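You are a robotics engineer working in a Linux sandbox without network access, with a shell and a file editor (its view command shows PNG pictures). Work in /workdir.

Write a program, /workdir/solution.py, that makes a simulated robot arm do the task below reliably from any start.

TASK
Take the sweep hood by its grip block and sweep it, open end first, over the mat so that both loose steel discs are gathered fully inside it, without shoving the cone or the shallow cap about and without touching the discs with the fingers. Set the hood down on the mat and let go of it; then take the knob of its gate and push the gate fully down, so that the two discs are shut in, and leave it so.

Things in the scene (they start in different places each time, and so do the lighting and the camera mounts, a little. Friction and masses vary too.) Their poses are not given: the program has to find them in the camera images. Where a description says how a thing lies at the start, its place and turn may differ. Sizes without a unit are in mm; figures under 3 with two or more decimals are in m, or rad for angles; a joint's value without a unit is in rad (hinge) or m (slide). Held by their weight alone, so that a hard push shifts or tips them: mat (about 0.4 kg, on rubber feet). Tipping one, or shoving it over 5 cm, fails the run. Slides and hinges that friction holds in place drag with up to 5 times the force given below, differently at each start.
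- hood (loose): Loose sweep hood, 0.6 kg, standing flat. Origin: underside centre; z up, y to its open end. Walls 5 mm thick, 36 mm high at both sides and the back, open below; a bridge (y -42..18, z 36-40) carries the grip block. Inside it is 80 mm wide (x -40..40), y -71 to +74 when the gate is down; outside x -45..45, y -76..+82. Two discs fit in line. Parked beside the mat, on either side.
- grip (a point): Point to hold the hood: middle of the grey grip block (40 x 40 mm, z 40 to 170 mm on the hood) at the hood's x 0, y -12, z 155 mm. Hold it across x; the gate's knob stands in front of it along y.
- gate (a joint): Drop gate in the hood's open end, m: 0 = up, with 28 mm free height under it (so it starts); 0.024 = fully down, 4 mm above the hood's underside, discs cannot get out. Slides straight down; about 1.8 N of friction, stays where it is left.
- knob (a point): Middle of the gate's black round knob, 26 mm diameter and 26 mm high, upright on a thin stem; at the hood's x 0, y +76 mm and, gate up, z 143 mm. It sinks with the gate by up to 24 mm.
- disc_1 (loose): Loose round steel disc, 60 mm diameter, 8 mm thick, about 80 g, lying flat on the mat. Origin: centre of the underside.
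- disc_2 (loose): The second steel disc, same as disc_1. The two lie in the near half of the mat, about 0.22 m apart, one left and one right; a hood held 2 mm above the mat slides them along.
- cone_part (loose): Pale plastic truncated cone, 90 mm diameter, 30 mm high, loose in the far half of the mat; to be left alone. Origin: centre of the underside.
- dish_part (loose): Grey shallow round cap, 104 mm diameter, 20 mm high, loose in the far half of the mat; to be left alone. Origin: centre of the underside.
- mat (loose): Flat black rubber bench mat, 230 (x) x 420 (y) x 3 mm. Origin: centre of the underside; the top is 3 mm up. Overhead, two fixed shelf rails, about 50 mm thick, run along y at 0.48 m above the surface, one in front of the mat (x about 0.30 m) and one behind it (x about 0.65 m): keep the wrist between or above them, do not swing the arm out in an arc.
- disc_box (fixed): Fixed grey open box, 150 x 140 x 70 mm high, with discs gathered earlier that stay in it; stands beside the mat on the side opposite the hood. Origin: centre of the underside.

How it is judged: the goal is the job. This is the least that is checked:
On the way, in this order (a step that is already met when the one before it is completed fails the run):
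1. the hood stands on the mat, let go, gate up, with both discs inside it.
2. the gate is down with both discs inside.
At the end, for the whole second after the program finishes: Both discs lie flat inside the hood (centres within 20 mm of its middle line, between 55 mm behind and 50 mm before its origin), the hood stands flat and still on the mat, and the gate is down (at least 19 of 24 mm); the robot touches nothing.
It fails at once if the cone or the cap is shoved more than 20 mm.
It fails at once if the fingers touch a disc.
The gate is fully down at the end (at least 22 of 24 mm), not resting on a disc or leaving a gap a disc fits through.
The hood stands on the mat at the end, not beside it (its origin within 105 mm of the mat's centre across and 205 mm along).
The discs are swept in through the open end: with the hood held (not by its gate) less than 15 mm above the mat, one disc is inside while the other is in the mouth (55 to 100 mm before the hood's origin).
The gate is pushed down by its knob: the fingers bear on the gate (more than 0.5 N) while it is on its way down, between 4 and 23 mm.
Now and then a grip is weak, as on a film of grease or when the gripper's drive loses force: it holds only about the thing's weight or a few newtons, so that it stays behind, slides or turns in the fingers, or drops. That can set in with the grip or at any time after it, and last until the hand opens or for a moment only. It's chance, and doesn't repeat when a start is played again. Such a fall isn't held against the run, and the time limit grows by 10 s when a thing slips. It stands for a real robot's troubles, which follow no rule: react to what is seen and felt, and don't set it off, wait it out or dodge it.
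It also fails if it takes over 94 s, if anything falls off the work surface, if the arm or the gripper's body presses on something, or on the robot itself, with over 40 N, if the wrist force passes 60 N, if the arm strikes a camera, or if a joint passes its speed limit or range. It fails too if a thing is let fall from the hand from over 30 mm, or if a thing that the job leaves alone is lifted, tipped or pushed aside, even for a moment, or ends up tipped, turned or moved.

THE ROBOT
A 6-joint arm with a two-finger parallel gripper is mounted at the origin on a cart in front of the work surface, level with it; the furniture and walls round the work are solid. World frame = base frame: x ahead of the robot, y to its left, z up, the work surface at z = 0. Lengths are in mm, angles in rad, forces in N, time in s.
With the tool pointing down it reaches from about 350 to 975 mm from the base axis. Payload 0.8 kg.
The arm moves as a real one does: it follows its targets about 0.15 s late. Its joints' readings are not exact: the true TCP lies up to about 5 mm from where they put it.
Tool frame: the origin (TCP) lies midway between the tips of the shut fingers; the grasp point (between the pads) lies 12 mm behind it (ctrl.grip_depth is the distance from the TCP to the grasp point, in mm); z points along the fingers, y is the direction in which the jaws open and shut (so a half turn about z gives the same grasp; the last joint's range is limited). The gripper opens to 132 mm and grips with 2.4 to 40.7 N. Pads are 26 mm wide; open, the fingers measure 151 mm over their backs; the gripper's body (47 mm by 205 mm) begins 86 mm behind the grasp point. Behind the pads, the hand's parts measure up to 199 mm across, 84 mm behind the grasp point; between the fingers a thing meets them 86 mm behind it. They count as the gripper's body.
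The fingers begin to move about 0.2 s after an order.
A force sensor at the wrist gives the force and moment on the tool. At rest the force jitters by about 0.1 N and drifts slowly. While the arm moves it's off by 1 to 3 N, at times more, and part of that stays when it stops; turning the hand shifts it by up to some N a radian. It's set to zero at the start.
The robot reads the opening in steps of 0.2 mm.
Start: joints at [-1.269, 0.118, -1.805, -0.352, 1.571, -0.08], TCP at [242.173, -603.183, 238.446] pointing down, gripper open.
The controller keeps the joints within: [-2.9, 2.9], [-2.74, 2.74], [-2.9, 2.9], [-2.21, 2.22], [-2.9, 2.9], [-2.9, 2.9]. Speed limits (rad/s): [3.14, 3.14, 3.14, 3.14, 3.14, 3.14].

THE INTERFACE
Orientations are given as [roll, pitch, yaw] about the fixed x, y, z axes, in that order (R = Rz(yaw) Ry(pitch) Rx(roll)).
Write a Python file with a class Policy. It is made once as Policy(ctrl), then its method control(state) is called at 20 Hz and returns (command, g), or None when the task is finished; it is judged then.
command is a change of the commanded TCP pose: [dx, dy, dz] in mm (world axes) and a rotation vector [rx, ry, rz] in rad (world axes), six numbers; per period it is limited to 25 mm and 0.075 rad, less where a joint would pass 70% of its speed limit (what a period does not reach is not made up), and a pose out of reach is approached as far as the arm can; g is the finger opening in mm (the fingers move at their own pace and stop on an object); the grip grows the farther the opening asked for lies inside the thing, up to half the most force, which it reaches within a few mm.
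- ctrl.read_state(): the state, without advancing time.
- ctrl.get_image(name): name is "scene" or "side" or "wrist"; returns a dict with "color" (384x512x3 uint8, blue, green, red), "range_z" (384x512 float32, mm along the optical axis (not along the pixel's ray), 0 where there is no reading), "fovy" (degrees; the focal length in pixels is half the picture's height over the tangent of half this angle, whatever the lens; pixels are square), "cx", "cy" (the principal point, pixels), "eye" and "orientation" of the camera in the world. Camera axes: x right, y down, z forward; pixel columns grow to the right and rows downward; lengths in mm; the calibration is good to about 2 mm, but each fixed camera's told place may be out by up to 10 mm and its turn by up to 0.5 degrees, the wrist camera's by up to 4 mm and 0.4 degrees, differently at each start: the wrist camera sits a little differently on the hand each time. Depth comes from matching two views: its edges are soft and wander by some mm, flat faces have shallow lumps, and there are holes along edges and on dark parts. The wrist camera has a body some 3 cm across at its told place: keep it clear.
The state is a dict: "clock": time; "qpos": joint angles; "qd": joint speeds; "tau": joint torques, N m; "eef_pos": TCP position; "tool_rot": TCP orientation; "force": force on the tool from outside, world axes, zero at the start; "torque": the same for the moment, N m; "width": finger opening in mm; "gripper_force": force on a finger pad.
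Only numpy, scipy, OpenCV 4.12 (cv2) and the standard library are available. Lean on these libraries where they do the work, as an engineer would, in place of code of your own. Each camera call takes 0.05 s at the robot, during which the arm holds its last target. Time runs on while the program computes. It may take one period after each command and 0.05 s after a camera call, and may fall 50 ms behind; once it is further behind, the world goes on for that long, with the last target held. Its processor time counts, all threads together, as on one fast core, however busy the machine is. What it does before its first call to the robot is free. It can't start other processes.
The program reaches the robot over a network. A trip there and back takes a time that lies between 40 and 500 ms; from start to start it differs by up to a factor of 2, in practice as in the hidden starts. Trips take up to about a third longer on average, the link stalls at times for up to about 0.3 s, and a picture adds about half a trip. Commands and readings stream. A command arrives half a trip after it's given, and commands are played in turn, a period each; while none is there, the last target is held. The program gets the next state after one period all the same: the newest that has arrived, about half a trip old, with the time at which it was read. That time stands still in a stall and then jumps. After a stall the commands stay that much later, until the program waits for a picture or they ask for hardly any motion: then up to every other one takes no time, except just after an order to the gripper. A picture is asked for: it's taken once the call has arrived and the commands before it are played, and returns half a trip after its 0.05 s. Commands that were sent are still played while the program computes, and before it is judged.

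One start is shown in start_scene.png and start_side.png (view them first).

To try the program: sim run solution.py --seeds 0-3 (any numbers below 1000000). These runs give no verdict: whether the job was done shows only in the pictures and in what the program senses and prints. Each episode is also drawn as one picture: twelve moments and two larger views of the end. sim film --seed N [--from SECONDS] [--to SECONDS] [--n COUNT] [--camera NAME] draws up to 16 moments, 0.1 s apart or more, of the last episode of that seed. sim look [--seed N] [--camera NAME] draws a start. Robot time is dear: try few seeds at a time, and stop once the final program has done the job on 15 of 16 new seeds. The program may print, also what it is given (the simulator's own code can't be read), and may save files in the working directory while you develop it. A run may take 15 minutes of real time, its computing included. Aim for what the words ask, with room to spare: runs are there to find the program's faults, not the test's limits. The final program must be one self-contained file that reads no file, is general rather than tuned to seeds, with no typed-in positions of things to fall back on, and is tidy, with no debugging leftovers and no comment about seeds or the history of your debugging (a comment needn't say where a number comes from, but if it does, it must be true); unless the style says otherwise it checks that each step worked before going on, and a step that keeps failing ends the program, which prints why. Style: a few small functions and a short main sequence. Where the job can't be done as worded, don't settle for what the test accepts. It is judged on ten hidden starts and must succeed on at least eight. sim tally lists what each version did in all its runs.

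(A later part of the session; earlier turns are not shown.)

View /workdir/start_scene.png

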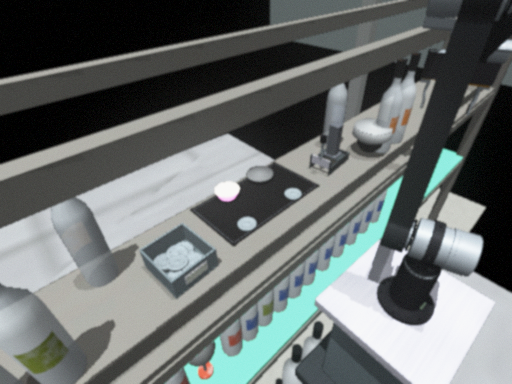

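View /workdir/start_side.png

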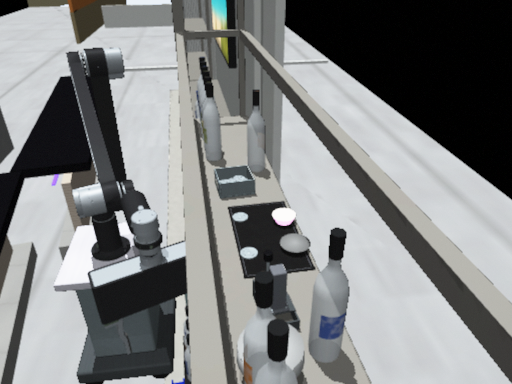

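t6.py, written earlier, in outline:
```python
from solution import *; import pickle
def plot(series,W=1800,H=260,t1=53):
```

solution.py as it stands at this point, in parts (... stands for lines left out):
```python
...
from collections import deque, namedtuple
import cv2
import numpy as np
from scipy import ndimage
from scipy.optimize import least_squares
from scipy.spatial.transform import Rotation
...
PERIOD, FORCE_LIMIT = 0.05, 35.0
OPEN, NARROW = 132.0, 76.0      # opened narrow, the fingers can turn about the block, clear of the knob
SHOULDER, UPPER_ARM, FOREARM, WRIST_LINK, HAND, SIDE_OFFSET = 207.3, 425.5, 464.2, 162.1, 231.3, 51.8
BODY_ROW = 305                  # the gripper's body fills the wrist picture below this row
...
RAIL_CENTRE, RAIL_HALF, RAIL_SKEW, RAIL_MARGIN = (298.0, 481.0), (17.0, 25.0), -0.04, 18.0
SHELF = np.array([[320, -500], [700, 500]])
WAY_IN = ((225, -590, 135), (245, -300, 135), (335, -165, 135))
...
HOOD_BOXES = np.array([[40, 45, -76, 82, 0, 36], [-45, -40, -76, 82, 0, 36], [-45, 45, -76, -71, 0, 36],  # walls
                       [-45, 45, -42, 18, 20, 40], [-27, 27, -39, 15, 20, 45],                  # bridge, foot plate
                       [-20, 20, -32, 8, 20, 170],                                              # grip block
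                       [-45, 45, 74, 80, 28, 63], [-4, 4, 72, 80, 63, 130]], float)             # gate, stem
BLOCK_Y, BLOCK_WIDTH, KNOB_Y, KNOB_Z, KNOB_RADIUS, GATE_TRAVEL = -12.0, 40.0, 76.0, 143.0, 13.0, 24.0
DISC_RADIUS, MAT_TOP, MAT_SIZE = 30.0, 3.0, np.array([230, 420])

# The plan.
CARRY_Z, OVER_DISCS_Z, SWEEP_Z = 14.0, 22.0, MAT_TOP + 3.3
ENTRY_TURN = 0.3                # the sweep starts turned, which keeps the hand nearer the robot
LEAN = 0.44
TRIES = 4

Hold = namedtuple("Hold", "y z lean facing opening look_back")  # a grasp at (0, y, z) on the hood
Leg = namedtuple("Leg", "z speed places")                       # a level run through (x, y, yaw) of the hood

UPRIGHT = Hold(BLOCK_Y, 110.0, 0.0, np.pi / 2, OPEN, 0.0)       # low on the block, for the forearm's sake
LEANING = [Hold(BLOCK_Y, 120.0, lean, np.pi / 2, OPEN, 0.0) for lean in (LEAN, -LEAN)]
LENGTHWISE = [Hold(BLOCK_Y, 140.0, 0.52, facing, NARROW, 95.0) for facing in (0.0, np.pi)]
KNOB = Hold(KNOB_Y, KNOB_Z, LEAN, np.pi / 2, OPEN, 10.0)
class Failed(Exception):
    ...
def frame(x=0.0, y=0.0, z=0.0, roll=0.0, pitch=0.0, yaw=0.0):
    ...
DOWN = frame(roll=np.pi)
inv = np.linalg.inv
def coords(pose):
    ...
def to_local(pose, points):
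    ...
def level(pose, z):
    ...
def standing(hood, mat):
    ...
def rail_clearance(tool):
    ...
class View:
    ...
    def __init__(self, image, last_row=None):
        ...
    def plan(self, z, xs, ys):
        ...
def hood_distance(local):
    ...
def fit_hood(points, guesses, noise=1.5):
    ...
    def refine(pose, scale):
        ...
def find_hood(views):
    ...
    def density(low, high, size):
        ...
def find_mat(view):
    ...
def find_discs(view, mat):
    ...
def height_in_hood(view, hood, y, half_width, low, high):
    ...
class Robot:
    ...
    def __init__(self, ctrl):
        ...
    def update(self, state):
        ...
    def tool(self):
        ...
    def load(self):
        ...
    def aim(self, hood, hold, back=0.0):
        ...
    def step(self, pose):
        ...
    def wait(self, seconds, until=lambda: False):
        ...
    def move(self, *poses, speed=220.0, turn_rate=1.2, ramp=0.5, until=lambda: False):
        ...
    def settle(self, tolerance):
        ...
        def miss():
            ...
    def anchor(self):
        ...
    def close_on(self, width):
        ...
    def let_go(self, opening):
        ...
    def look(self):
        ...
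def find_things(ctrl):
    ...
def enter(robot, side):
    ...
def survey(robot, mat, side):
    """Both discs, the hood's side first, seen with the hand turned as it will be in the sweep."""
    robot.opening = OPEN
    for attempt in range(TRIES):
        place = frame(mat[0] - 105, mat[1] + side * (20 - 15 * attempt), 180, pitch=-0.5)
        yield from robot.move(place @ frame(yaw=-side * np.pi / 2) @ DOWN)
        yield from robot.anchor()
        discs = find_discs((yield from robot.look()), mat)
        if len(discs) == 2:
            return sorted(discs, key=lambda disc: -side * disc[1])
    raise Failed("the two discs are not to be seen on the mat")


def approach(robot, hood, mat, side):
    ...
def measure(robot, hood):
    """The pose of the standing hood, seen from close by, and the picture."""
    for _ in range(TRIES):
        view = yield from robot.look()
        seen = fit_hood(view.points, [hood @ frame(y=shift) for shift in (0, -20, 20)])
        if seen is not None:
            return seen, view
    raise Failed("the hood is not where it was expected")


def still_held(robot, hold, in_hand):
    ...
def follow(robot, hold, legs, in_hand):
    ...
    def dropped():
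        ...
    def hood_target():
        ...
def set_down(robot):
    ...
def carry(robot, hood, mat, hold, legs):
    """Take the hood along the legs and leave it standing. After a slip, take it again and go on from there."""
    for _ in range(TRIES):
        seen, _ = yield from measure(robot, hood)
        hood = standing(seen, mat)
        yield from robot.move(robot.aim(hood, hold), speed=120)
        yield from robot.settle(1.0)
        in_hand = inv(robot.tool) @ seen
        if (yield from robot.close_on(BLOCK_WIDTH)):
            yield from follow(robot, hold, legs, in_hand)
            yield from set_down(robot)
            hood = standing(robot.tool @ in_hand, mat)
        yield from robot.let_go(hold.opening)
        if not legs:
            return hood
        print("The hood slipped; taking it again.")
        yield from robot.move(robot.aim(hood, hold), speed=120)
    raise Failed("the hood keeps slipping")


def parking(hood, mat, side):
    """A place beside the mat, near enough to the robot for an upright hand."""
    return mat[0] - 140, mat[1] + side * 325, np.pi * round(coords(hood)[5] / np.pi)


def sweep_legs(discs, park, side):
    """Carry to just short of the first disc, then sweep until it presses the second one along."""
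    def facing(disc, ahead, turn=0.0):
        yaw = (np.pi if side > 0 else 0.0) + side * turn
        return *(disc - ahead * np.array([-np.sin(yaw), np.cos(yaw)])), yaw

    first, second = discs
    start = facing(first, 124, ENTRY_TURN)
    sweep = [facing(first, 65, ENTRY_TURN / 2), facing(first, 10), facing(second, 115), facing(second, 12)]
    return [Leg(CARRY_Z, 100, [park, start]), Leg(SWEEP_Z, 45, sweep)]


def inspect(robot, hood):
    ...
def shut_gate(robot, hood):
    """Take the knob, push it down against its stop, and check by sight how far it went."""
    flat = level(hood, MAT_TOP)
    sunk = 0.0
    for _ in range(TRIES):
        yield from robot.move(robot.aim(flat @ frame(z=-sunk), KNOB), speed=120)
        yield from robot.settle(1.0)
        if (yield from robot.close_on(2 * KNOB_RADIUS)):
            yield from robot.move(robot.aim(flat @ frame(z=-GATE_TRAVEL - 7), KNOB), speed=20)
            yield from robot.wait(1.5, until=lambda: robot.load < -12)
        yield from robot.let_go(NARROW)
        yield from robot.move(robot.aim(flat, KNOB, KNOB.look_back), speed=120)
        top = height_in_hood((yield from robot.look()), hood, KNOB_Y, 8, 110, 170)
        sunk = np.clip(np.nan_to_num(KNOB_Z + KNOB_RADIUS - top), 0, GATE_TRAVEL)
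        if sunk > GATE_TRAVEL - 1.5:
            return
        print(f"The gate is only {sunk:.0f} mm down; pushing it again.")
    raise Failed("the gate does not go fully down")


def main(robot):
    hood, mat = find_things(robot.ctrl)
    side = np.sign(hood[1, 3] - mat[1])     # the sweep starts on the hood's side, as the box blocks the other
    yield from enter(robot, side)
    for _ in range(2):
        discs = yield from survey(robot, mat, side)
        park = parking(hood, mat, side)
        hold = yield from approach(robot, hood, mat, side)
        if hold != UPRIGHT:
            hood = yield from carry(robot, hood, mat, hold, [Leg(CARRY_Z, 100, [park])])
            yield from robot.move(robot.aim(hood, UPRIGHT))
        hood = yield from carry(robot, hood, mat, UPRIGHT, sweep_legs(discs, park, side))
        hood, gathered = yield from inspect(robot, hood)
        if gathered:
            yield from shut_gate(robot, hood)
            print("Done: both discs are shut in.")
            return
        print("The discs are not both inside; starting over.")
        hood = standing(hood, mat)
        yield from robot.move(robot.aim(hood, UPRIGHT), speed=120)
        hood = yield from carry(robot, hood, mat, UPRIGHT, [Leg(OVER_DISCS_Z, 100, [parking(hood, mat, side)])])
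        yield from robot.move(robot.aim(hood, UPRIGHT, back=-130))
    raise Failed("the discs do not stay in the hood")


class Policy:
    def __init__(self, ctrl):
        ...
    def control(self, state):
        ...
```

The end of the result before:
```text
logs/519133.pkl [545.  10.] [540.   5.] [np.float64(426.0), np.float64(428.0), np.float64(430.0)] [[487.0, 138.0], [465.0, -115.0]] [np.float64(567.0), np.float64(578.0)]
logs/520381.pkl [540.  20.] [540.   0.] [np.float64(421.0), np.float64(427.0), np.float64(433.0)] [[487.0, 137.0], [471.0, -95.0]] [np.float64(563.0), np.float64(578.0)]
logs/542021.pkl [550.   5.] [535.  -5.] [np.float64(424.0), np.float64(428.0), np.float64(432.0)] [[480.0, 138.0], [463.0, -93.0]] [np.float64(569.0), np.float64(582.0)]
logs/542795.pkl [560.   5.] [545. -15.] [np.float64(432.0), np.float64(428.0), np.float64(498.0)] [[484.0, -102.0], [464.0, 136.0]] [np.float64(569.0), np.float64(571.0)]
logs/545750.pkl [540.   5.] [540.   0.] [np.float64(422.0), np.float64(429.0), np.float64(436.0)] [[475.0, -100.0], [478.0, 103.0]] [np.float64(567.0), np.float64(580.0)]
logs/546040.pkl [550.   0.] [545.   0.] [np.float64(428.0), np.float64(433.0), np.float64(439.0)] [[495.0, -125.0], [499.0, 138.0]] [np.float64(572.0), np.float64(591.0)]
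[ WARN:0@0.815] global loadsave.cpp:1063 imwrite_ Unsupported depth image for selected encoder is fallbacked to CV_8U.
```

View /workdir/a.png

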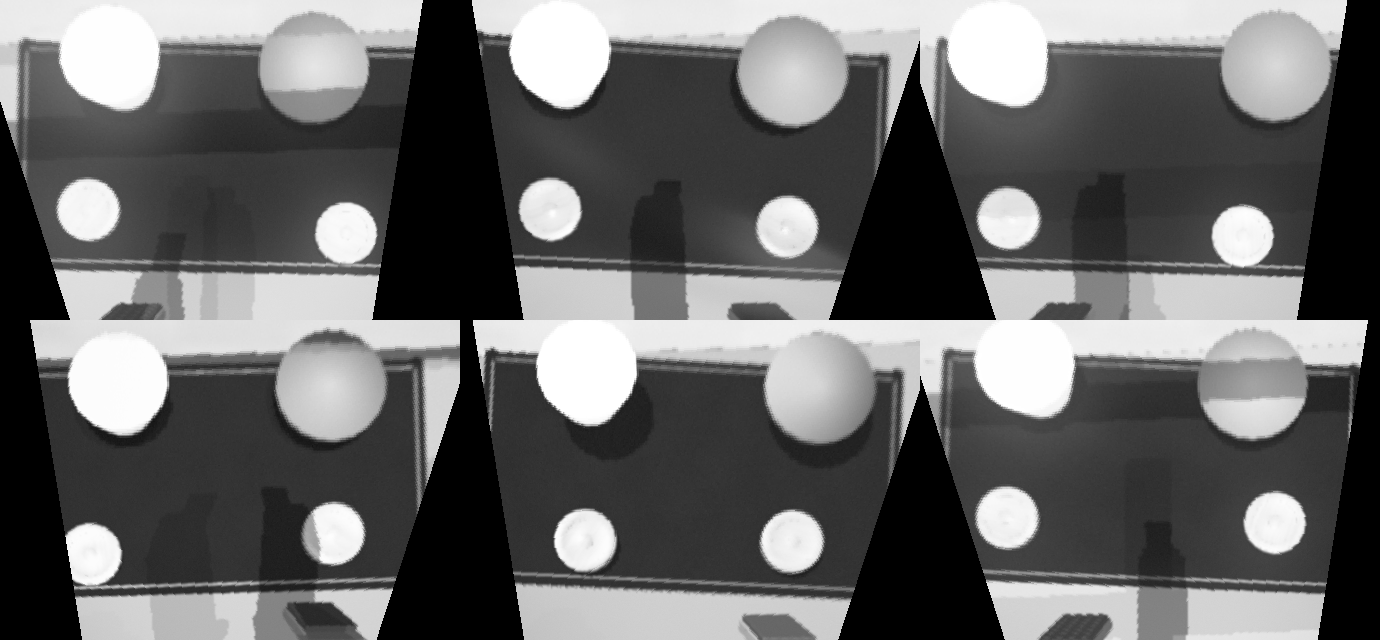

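```bash
cd /workdir; python3 - <<'E'
s=open('solution.py').read()
def rep(a,b):
    global s
    assert s.count(a)==1,a
    s=s.replace(a,b)
rep('''    """Both discs, the hood's side first, seen with the hand turned as it will be in the sweep."""
    robot.opening = OPEN
    for attempt in range(TRIES):
        place = frame(mat[0] - 105, mat[1] + side * (20 - 15 * attempt), 180, pitch=-0.5)
        yield from robot.move(place @ frame(yaw=-side * np.pi / 2) @ DOWN)
        yield from robot.anchor()
        discs = find_discs((yield from robot.look()), mat)
        if len(discs) == 2:
            return sorted(discs, key=lambda disc: -side * disc[1])
''','''    """Both discs, the hood's side first, and a better x of the mat; seen with the hand turned as for the sweep."""
    robot.opening = OPEN
    for shift in (10, -20, 40):
        place = frame(mat[0] - 105, mat[1] + side * shift, 180, pitch=-0.5)
        yield from robot.move(place @ frame(yaw=-side * np.pi / 2) @ DOWN)
        yield from robot.anchor()
        view = yield from robot.look()
        discs, middle = find_discs(view, mat), find_mat(view)
        if len(discs) == 2 and middle is not None:
            return sorted(discs, key=lambda disc: -side * disc[1]), np.array([middle[0], mat[1]])
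''')
rep("discs = yield from survey(","discs, mat = yield from survey(")
rep('''    """The pose of the standing hood, seen from close by, and the picture."""
    for _ in range(TRIES):
        view = yield from robot.look()
        seen = fit_hood(view.points, [hood @ frame(y=shift) for shift in (0, -20, 20)])
''','''    """The pose of the standing hood, which may have slid along the pads, and the picture it was seen in."""
    for _ in range(TRIES):
        view = yield from robot.look()
        seen = fit_hood(view.points, [frame(*shift * robot.target[:2, 0]) @ hood for shift in (0, -25, 25, -50, 50)])
''')
rep('''            yield from set_down(robot)
            hood = standing(robot.tool @ in_hand, mat)
        yield from robot.let_go(hold.opening)
        if not legs:
            return hood
        print("The hood slipped; taking it again.")
        yield from robot.move(robot.aim(hood, hold), speed=120)
''','''            yield from set_down(robot)
        yield from robot.let_go(hold.opening)
        hood = standing(robot.target @ in_hand, mat)
        if not legs:
            return hood
        print("The hood slipped; taking it again.")
''')
rep('''def sweep_legs(discs, park, side):
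    """Carry to just short of the first disc, then sweep until it presses the second one along."""''','''def sweep_legs(discs, mat, park, side):
    """Carry to just short of the first disc, sweep up both, and end well on the mat but short of its far half."""''')
rep('''    sweep = [facing(first, 65, ENTRY_TURN / 2), facing(first, 10), facing(second, 115), facing(second, 12)]
''','''    rest = np.array([max(second[0], mat[0] - 50), second[1]])
    sweep = [facing(first, 65, ENTRY_TURN / 2), facing(first, 10),
             facing(second, 115), facing(second, 50), facing(rest, 18)]
''')
rep("sweep_legs(discs, park, side))","sweep_legs(discs, mat, park, side))")
rep('''    sunk = 0.0
    for _''','''    lowest = robot.aim(flat, KNOB)[2, 3] - GATE_TRAVEL - 3

    def at_stop():
        return robot.load < -PUSH_FORCE or robot.tool[2, 3] < lowest

    sunk = 0.0
    for _''')
rep('''            yield from robot.move(robot.aim(flat @ frame(z=-GATE_TRAVEL - 7), KNOB), speed=20)
            yield from robot.wait(1.5, until=lambda: robot.load < -12)
''','''            yield from robot.move(robot.aim(flat @ frame(z=-GATE_TRAVEL), KNOB), speed=20)
            yield from robot.move(frame(z=-20) @ robot.target, speed=6, until=at_stop)
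''')
rep("LEAN = 0.44\n","LEAN = 0.44\nPUSH_FORCE = 12.0               # more than the gate can drag\n")
open('solution.py','w').write(s)
E
sed -i "s/\[x.tolist() for x in r\])/([x.tolist() for x in r[0]],r[1].tolist()))/" wrap.txt
cat solution.py wrap.txt > dev.py; sim run dev.py --seeds 20-25
```

```text
seed 20: ran (48.69 s, 0.78 s of it while the program computed)
  peaks (forces smoothed over 0.04 s; joint_speed as a share of its limit): {'wrist_N': 18.17, 'joint_speed': 0.43}
  printed:
      7.1 survey ([[460.0, -122.0], [461.0, 98.0]], [540.0, -10.0])
      9.9 approach (110.0, 0.0, 1.6, [404.85, -391.45, 0.42])
      11.0 measure ([403.3, -384.5, -1.9], [0.007, -0.009, 0.338])
      15.9 still_held True load 5.2 [0.4, -0.8, -0.2] [-0.002, 0.007, -0.0]
      19.8 still_held True load 5.4 [0.7, -0.7, -0.2] [-0.001, 0.013, -0.007]
      29.2 still_held True load 5.4 [0.6, -0.8, 0.2] [-0.004, 0.007, -0.003]
      30.9 set_down z 101.9 load 1.4
      34.5 measure ([493.9, 80.7, 1.6], [0.008, 0.015, 0.001])
      37.4 inspect (np.True_, [7.0, 6.1, -0.5])
      47.2 shut_gate [131.3]
    Done: both discs are shut in.
    /workdir/logs/529425.pkl min rail gap 15 at 5.6
seed 21: ran (64.64 s, 1.05 s of it while the program computed)
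  peaks (forces smoothed over 0.04 s; joint_speed as a share of its limit): {'wrist_N': 17.9, 'joint_speed': 0.42}
  printed:
      6.8 survey ([[468.0, -88.0], [478.0, 138.0]], [545.0, 0.0])
      10.2 approach (140.0, 0.52, 0.0, [518.7, -354.32, -0.26])
      11.5 measure ([520.3, -351.2, -1.2], [0.007, 0.003, -0.271])
      16.4 still_held True load 6.8 [-0.8, 0.4, -0.5] [0.0, -0.007, 0.003]
      21.8 still_held True load 6.7 [0.1, 0.3, -0.1] [0.003, -0.002, 0.001]
      24.9 set_down z 130.4 load 1.6
      28.9 measure ([406.0, -321.4, -1.7], [0.012, 0.004, 0.004])
      33.5 still_held True load 6.6 [-1.7, 0.2, -1.3] [-0.001, -0.004, -0.004]
      36.8 still_held True load 6.6 [-1.6, -0.3, -1.2] [-0.004, -0.003, 0.001]
      46.0 still_held True load 6.8 [-1.5, -0.1, -1.3] [-0.003, -0.001, -0.003]
      47.4 set_down z 102.0 load 1.3
      51.1 measure ([498.3, 120.4, 2.3], [0.009, 0.004, -0.004])
      54.2 inspect (np.True_, [7.4, 6.1, 0.2])
      63.1 shut_gate [131.1]
    Done: both discs are shut in.
    /workdir/logs/532257.pkl min rail gap 16 at 5.2
seed 22: ran (61.83 s, 0.94 s of it while the program computed)
  peaks (forces smoothed over 0.04 s; joint_speed as a share of its limit): {'wrist_N': 18.83, 'joint_speed': 0.44}
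  printed:
      7.0 survey ([[470.0, -126.0], [474.0, 99.0]], [545.0, 0.0])
      9.7 approach (120.0, -0.44, 1.6, [516.99, -328.27, 0.23])
      10.9 measure ([522.1, -329.8, -4.0], [0.003, 0.002, 0.238])
      15.5 still_held True load 6.3 [-0.3, -0.6, -0.1] [-0.008, 0.001, 0.0]
      18.4 still_held True load 6.3 [0.2, -0.6, -0.2] [-0.003, 0.002, 0.0]
      21.6 set_down z 109.5 load 2.0
      25.2 measure ([405.5, -325.5, -4.3], [0.013, 0.004, -0.004])
      29.5 still_held True load 6.3 [-0.3, 0.5, -0.0] [-0.003, 0.002, -0.002]
      32.9 still_held True load 6.3 [0.1, 0.6, -0.1] [-0.004, 0.0, 0.007]
      42.4 still_held True load 6.3 [-0.9, 0.5, 0.2] [-0.003, -0.008, 0.008]
      43.9 set_down z 101.8 load 1.6
      47.5 measure ([498.1, 82.7, -1.0], [0.014, 0.008, -0.009])
      50.9 inspect (np.True_, [7.5, 5.9, 0.0])
      60.3 shut_gate [130.8]
    Done: both discs are shut in.
    /workdir/logs/549342.pkl min rail gap 15 at 5.7
seed 23: ran (49.79 s, 0.73 s of it while the program computed)
  peaks (forces smoothed over 0.04 s; joint_speed as a share of its limit): {'wrist_N': 17.47, 'joint_speed': 0.4}
  printed:
      6.5 survey ([[480.0, 116.0], [480.0, -101.0]], [540.0, 10.0])
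      10.8 approach (110.0, 0.0, 1.6, [426.51, 362.01, -0.21])
      12.3 measure ([429.2, 363.7, -0.4], [-0.0, 0.0, -0.202])
      16.6 still_held True load 6.8 [0.4, 0.3, 0.2] [0.0, 0.01, -0.002]
      22.0 still_held True load 7.0 [0.4, -0.0, 0.2] [0.005, 0.002, 0.004]
      30.9 still_held True load 6.9 [0.9, -0.1, 0.2] [0.002, 0.006, 0.001]
      32.4 set_down z 102.3 load 1.8
      35.7 measure ([492.1, -83.1, 1.7], [-0.004, -0.007, 3.127])
      38.5 inspect (np.True_, [7.1, 7.2, 0.0])
      48.3 shut_gate [132.5]
    Done: both discs are shut in.
    /workdir/logs/518221.pkl min rail gap 15 at 4.9
seed 24: ran (73.39 s, 1.01 s of it while the program computed)
  peaks (forces smoothed over 0.04 s; joint_speed as a share of its limit): {'wrist_N': 17.78, 'joint_speed': 0.41}
  printed:
      6.9 survey ([[466.0, 124.0], [477.0, -124.0]], [545.0, 10.0])
      11.4 approach (120.0, 0.44, 1.6, [452.07, 406.68, -0.29])
      13.3 measure ([449.6, 406.9, -3.0], [0.0, 0.012, -0.279])
      19.0 still_held True load 7.3 [-4.0, 0.6, 0.2] [0.008, 0.005, -0.007]
      24.2 still_held True load 7.2 [-3.5, 0.8, 0.4] [-0.002, 0.004, -0.007]
      27.5 set_down z 109.8 load 2.0
      31.0 measure ([405.6, 335.7, -4.7], [0.008, 0.019, 0.001])
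      36.0 still_held True load 7.2 [-0.8, -0.4, -0.9] [-0.006, -0.003, -0.005]
      41.4 still_held True load 7.3 [-1.1, -0.5, -1.0] [-0.005, -0.003, -0.007]
      53.9 still_held True load 7.0 [-1.9, -0.4, -1.0] [-0.006, -0.013, -0.008]
      55.2 set_down z 102.9 load 1.7
      58.7 measure ([496.4, -106.7, -0.3], [0.001, -0.001, -3.136])
      61.5 inspect (np.True_, [6.6, 6.5, -0.2])
      71.8 shut_gate [131.8]
    Done: both discs are shut in.
    /workdir/logs/545921.pkl min rail gap 15 at 5.3
seed 25: stopped at 114.01 s: out of time (114.01 s, 2.1 s of it while the program computed)
  peaks (forces smoothed over 0.04 s; joint_speed as a share of its limit): {'wrist_N': 16.05, 'joint_speed': 0.65}
  printed:
      6.5 survey ([[404.0, 126.0], [450.0, -94.0]], [470.0, 35.0])
      11.4 approach (110.0, 0.0, 1.6, [414.9, 426.54, 0.2])
      12.9 measure ([417.4, 431.9, -3.2], [0.007, 0.016, 0.205])
      17.2 still_held True load 5.0 [-3.7, -0.7, -0.3] [-0.003, 0.002, -0.01]
      25.9 still_held False load -2.8 [-4.3, -1.4, -3.3] [-0.101, -0.01, -0.003]
      25.9 set_down z 114.9 load -2.8
    The hood slipped; taking it again.
      27.9 measure ([366.1, 267.9, -0.9], [0.027, -0.002, -2.907])
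      33.2 still_held True load 5.3 [0.3, -0.7, -0.0] [-0.001, 0.01, 0.005]
      35.0 still_held True load 5.4 [1.0, -0.6, -0.1] [-0.001, 0.013, 0.011]
      41.1 set_down z 105.7 load 1.7
    The hood slipped; taking it again.
      43.5 measure ([451.1, 25.0, 4.5], [-0.052, -0.001, -3.139])
      48.5 still_held True load 5.4 [-0.2, -0.1, 0.3] [-0.003, -0.001, -0.002]
      52.9 still_held True load 5.1 [-0.3, 0.0, 0.4] [-0.003, -0.0, -0.001]
      54.9 set_down z 99.2 load 1.7
      58.4 measure ([451.4, -78.2, -0.7], [0.003, -0.006, -3.125])
      61.0 inspect (np.False_, [0.1, 6.6, -0.1])
    The discs are not both inside; starting over.
      63.3 measure ([451.8, -77.1, 0.4], [-0.001, -0.007, -3.127])
      67.8 still_held True load 5.4 [0.8, 0.7, -0.0] [-0.005, 0.007, -0.002]
      74.2 still_held True load 5.2 [0.8, 0.9, -0.0] [-0.002, 0.001, 0.005]
      78.4 set_down z 98.3 load 1.2
      83.6 survey ([[438.0, 106.0], [450.0, -94.0]], [470.0, 35.0])
      86.0 approach (110.0, 0.0, 1.6, [330.08, 361.01, -3.14])
      87.2 measure ([331.1, 361.6, -3.1], [0.005, -0.006, -3.134])
      91.4 still_held True load 5.4 [1.0, 0.5, -0.1] [0.002, 0.004, -0.005]
      95.6 still_held True load 5.3 [1.9, 0.3, -0.0] [0.002, 0.008, -0.001]
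      104.2 still_held True load 5.4 [1.4, -0.5, -0.3] [-0.006, 0.004, -0.001]
      105.9 set_down z 101.8 load 1.7
      109.0 measure ([453.3, -78.6, -0.8], [0.002, -0.008, -3.135])
      111.6 inspect (np.True_, [0.1, 6.6, -0.1, 7.1, 6.4, 0.1])
seed 20 drawn, picture: /workdir/pics/film_33_20.png
seed 21 drawn, picture: /workdir/pics/film_33_21.png
seed 22 drawn, picture: /workdir/pics/film_33_22.png
seed 23 drawn, picture: /workdir/pics/film_33_23.png
seed 24 drawn, picture: /workdir/pics/film_33_24.png
seed 25 drawn, picture: /workdir/pics/film_33_25.png
6 run
```

View /workdir/pics/film_33_25.png

```bash
cd /workdir; sim film --seed 25 --from 5 --to 44 --n 16 --camera wrist
```

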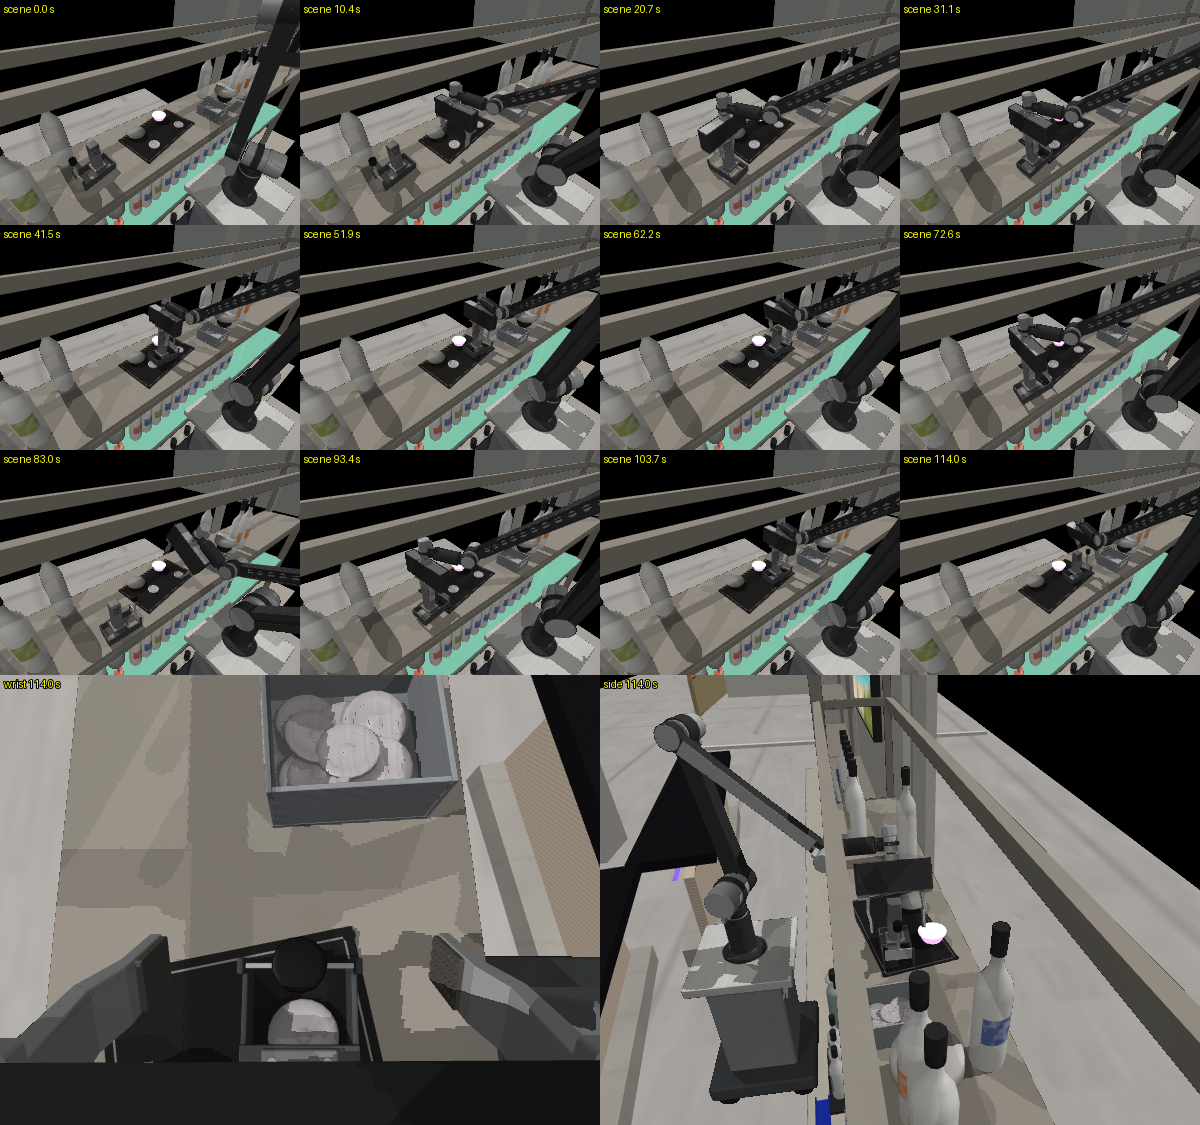

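```text
picture: /workdir/pics/part_0_25.png
```

View /workdir/pics/part_0_25.png

```bash
cd /workdir; rm -f /tmp/lk; for s in $(seq 100 147); do sim look --seed $s --camera side | cut -d' ' -f2 >> /tmp/lk; done; python3 -c "
import cv2,numpy as np
I=[cv2.imread(f.strip())[110:350,150:380] for f in open('/tmp/lk')]
cv2.imwrite('a.png',np.vstack([np.hstack(I[k:k+8]) for k in range(0,48,8)]))"
```

View /workdir/a.png

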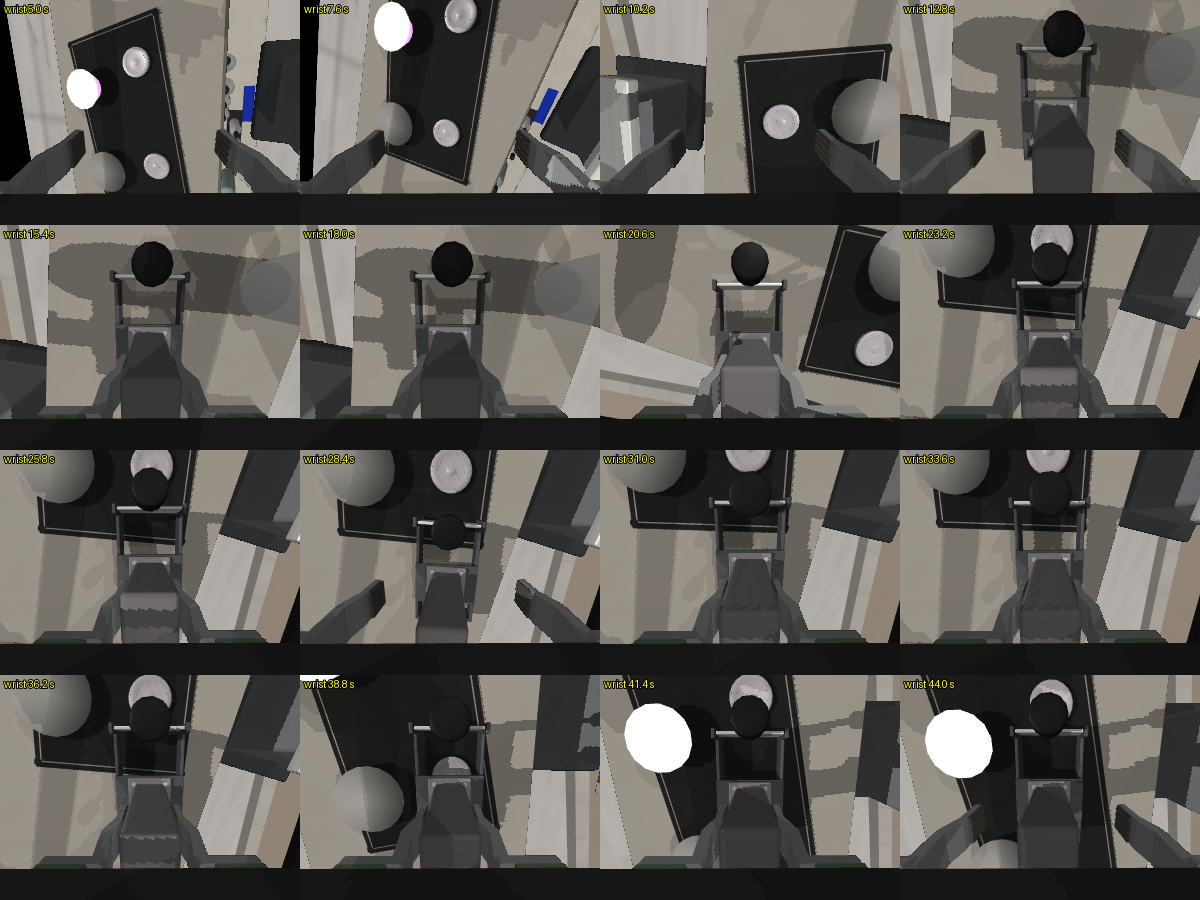

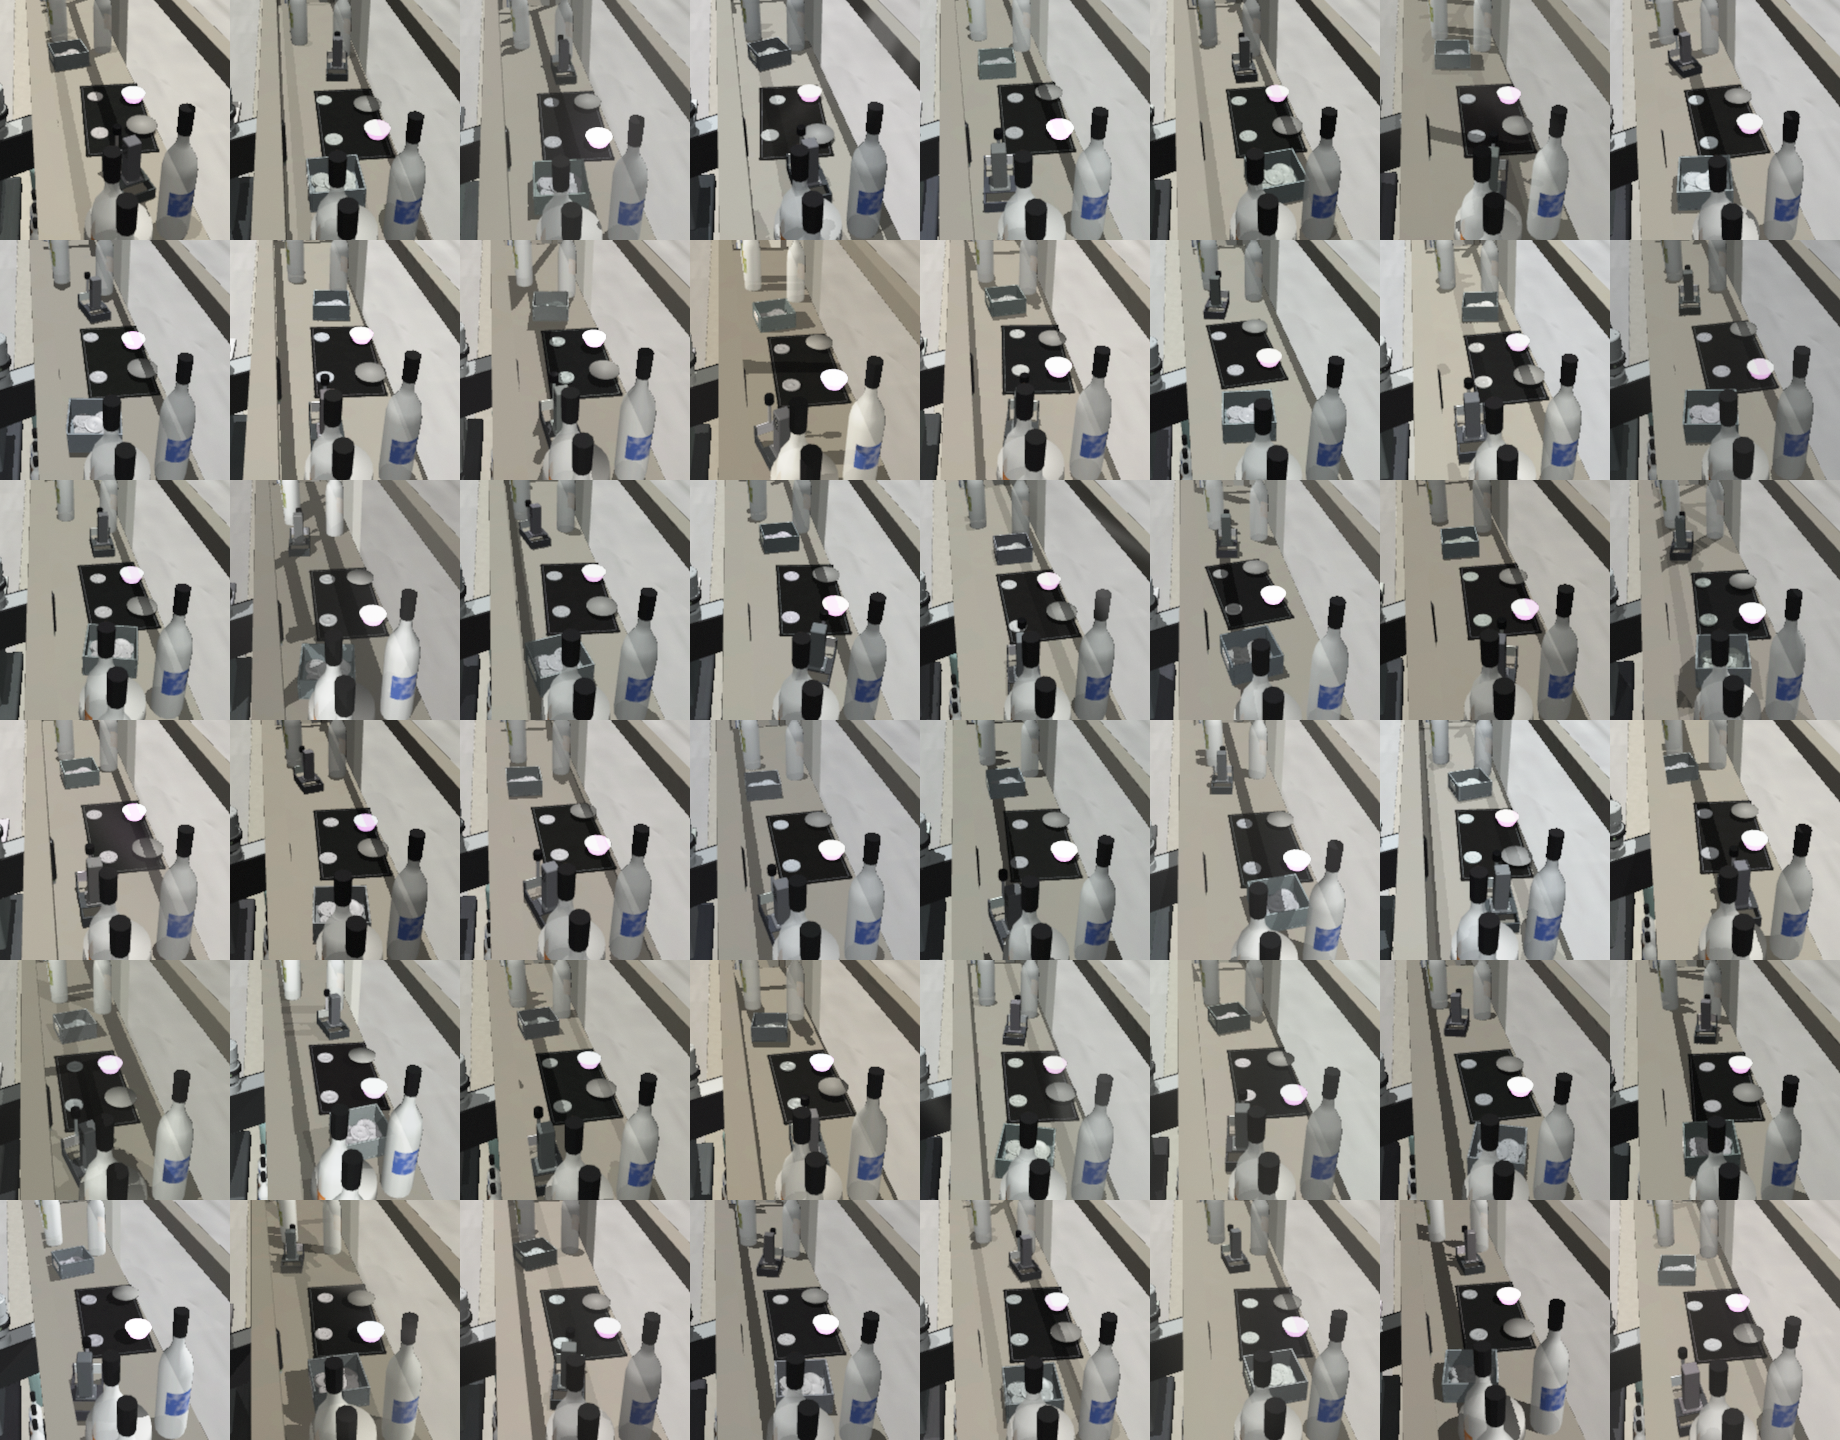

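```bash
cd /workdir; cat > t11.py <<'E'
from t6 import *
import sys
def tr(n):
    log,ims=pickle.load(open(f'logs/{n}.pkl','rb'))
    g=lambda k:np.array([l[0][k] for l in log]);t=g('clock')
    T=np.array([l[1][:3,3] for l in log])
    return plot([('err',t,(g('eef_pos')-T).T,(-6,6)),('qd',t,[np.abs(g('qd')).max(1)],(0,.12)),('f',t,g('force').T,(-9,18))],t1=t[-1]+1,H=220)
cv2.imwrite('b.png',np.vstack([tr(n) for n in sys.argv[1:]]))
E
python3 t11.py 545921 532257
```

View /workdir/b.png

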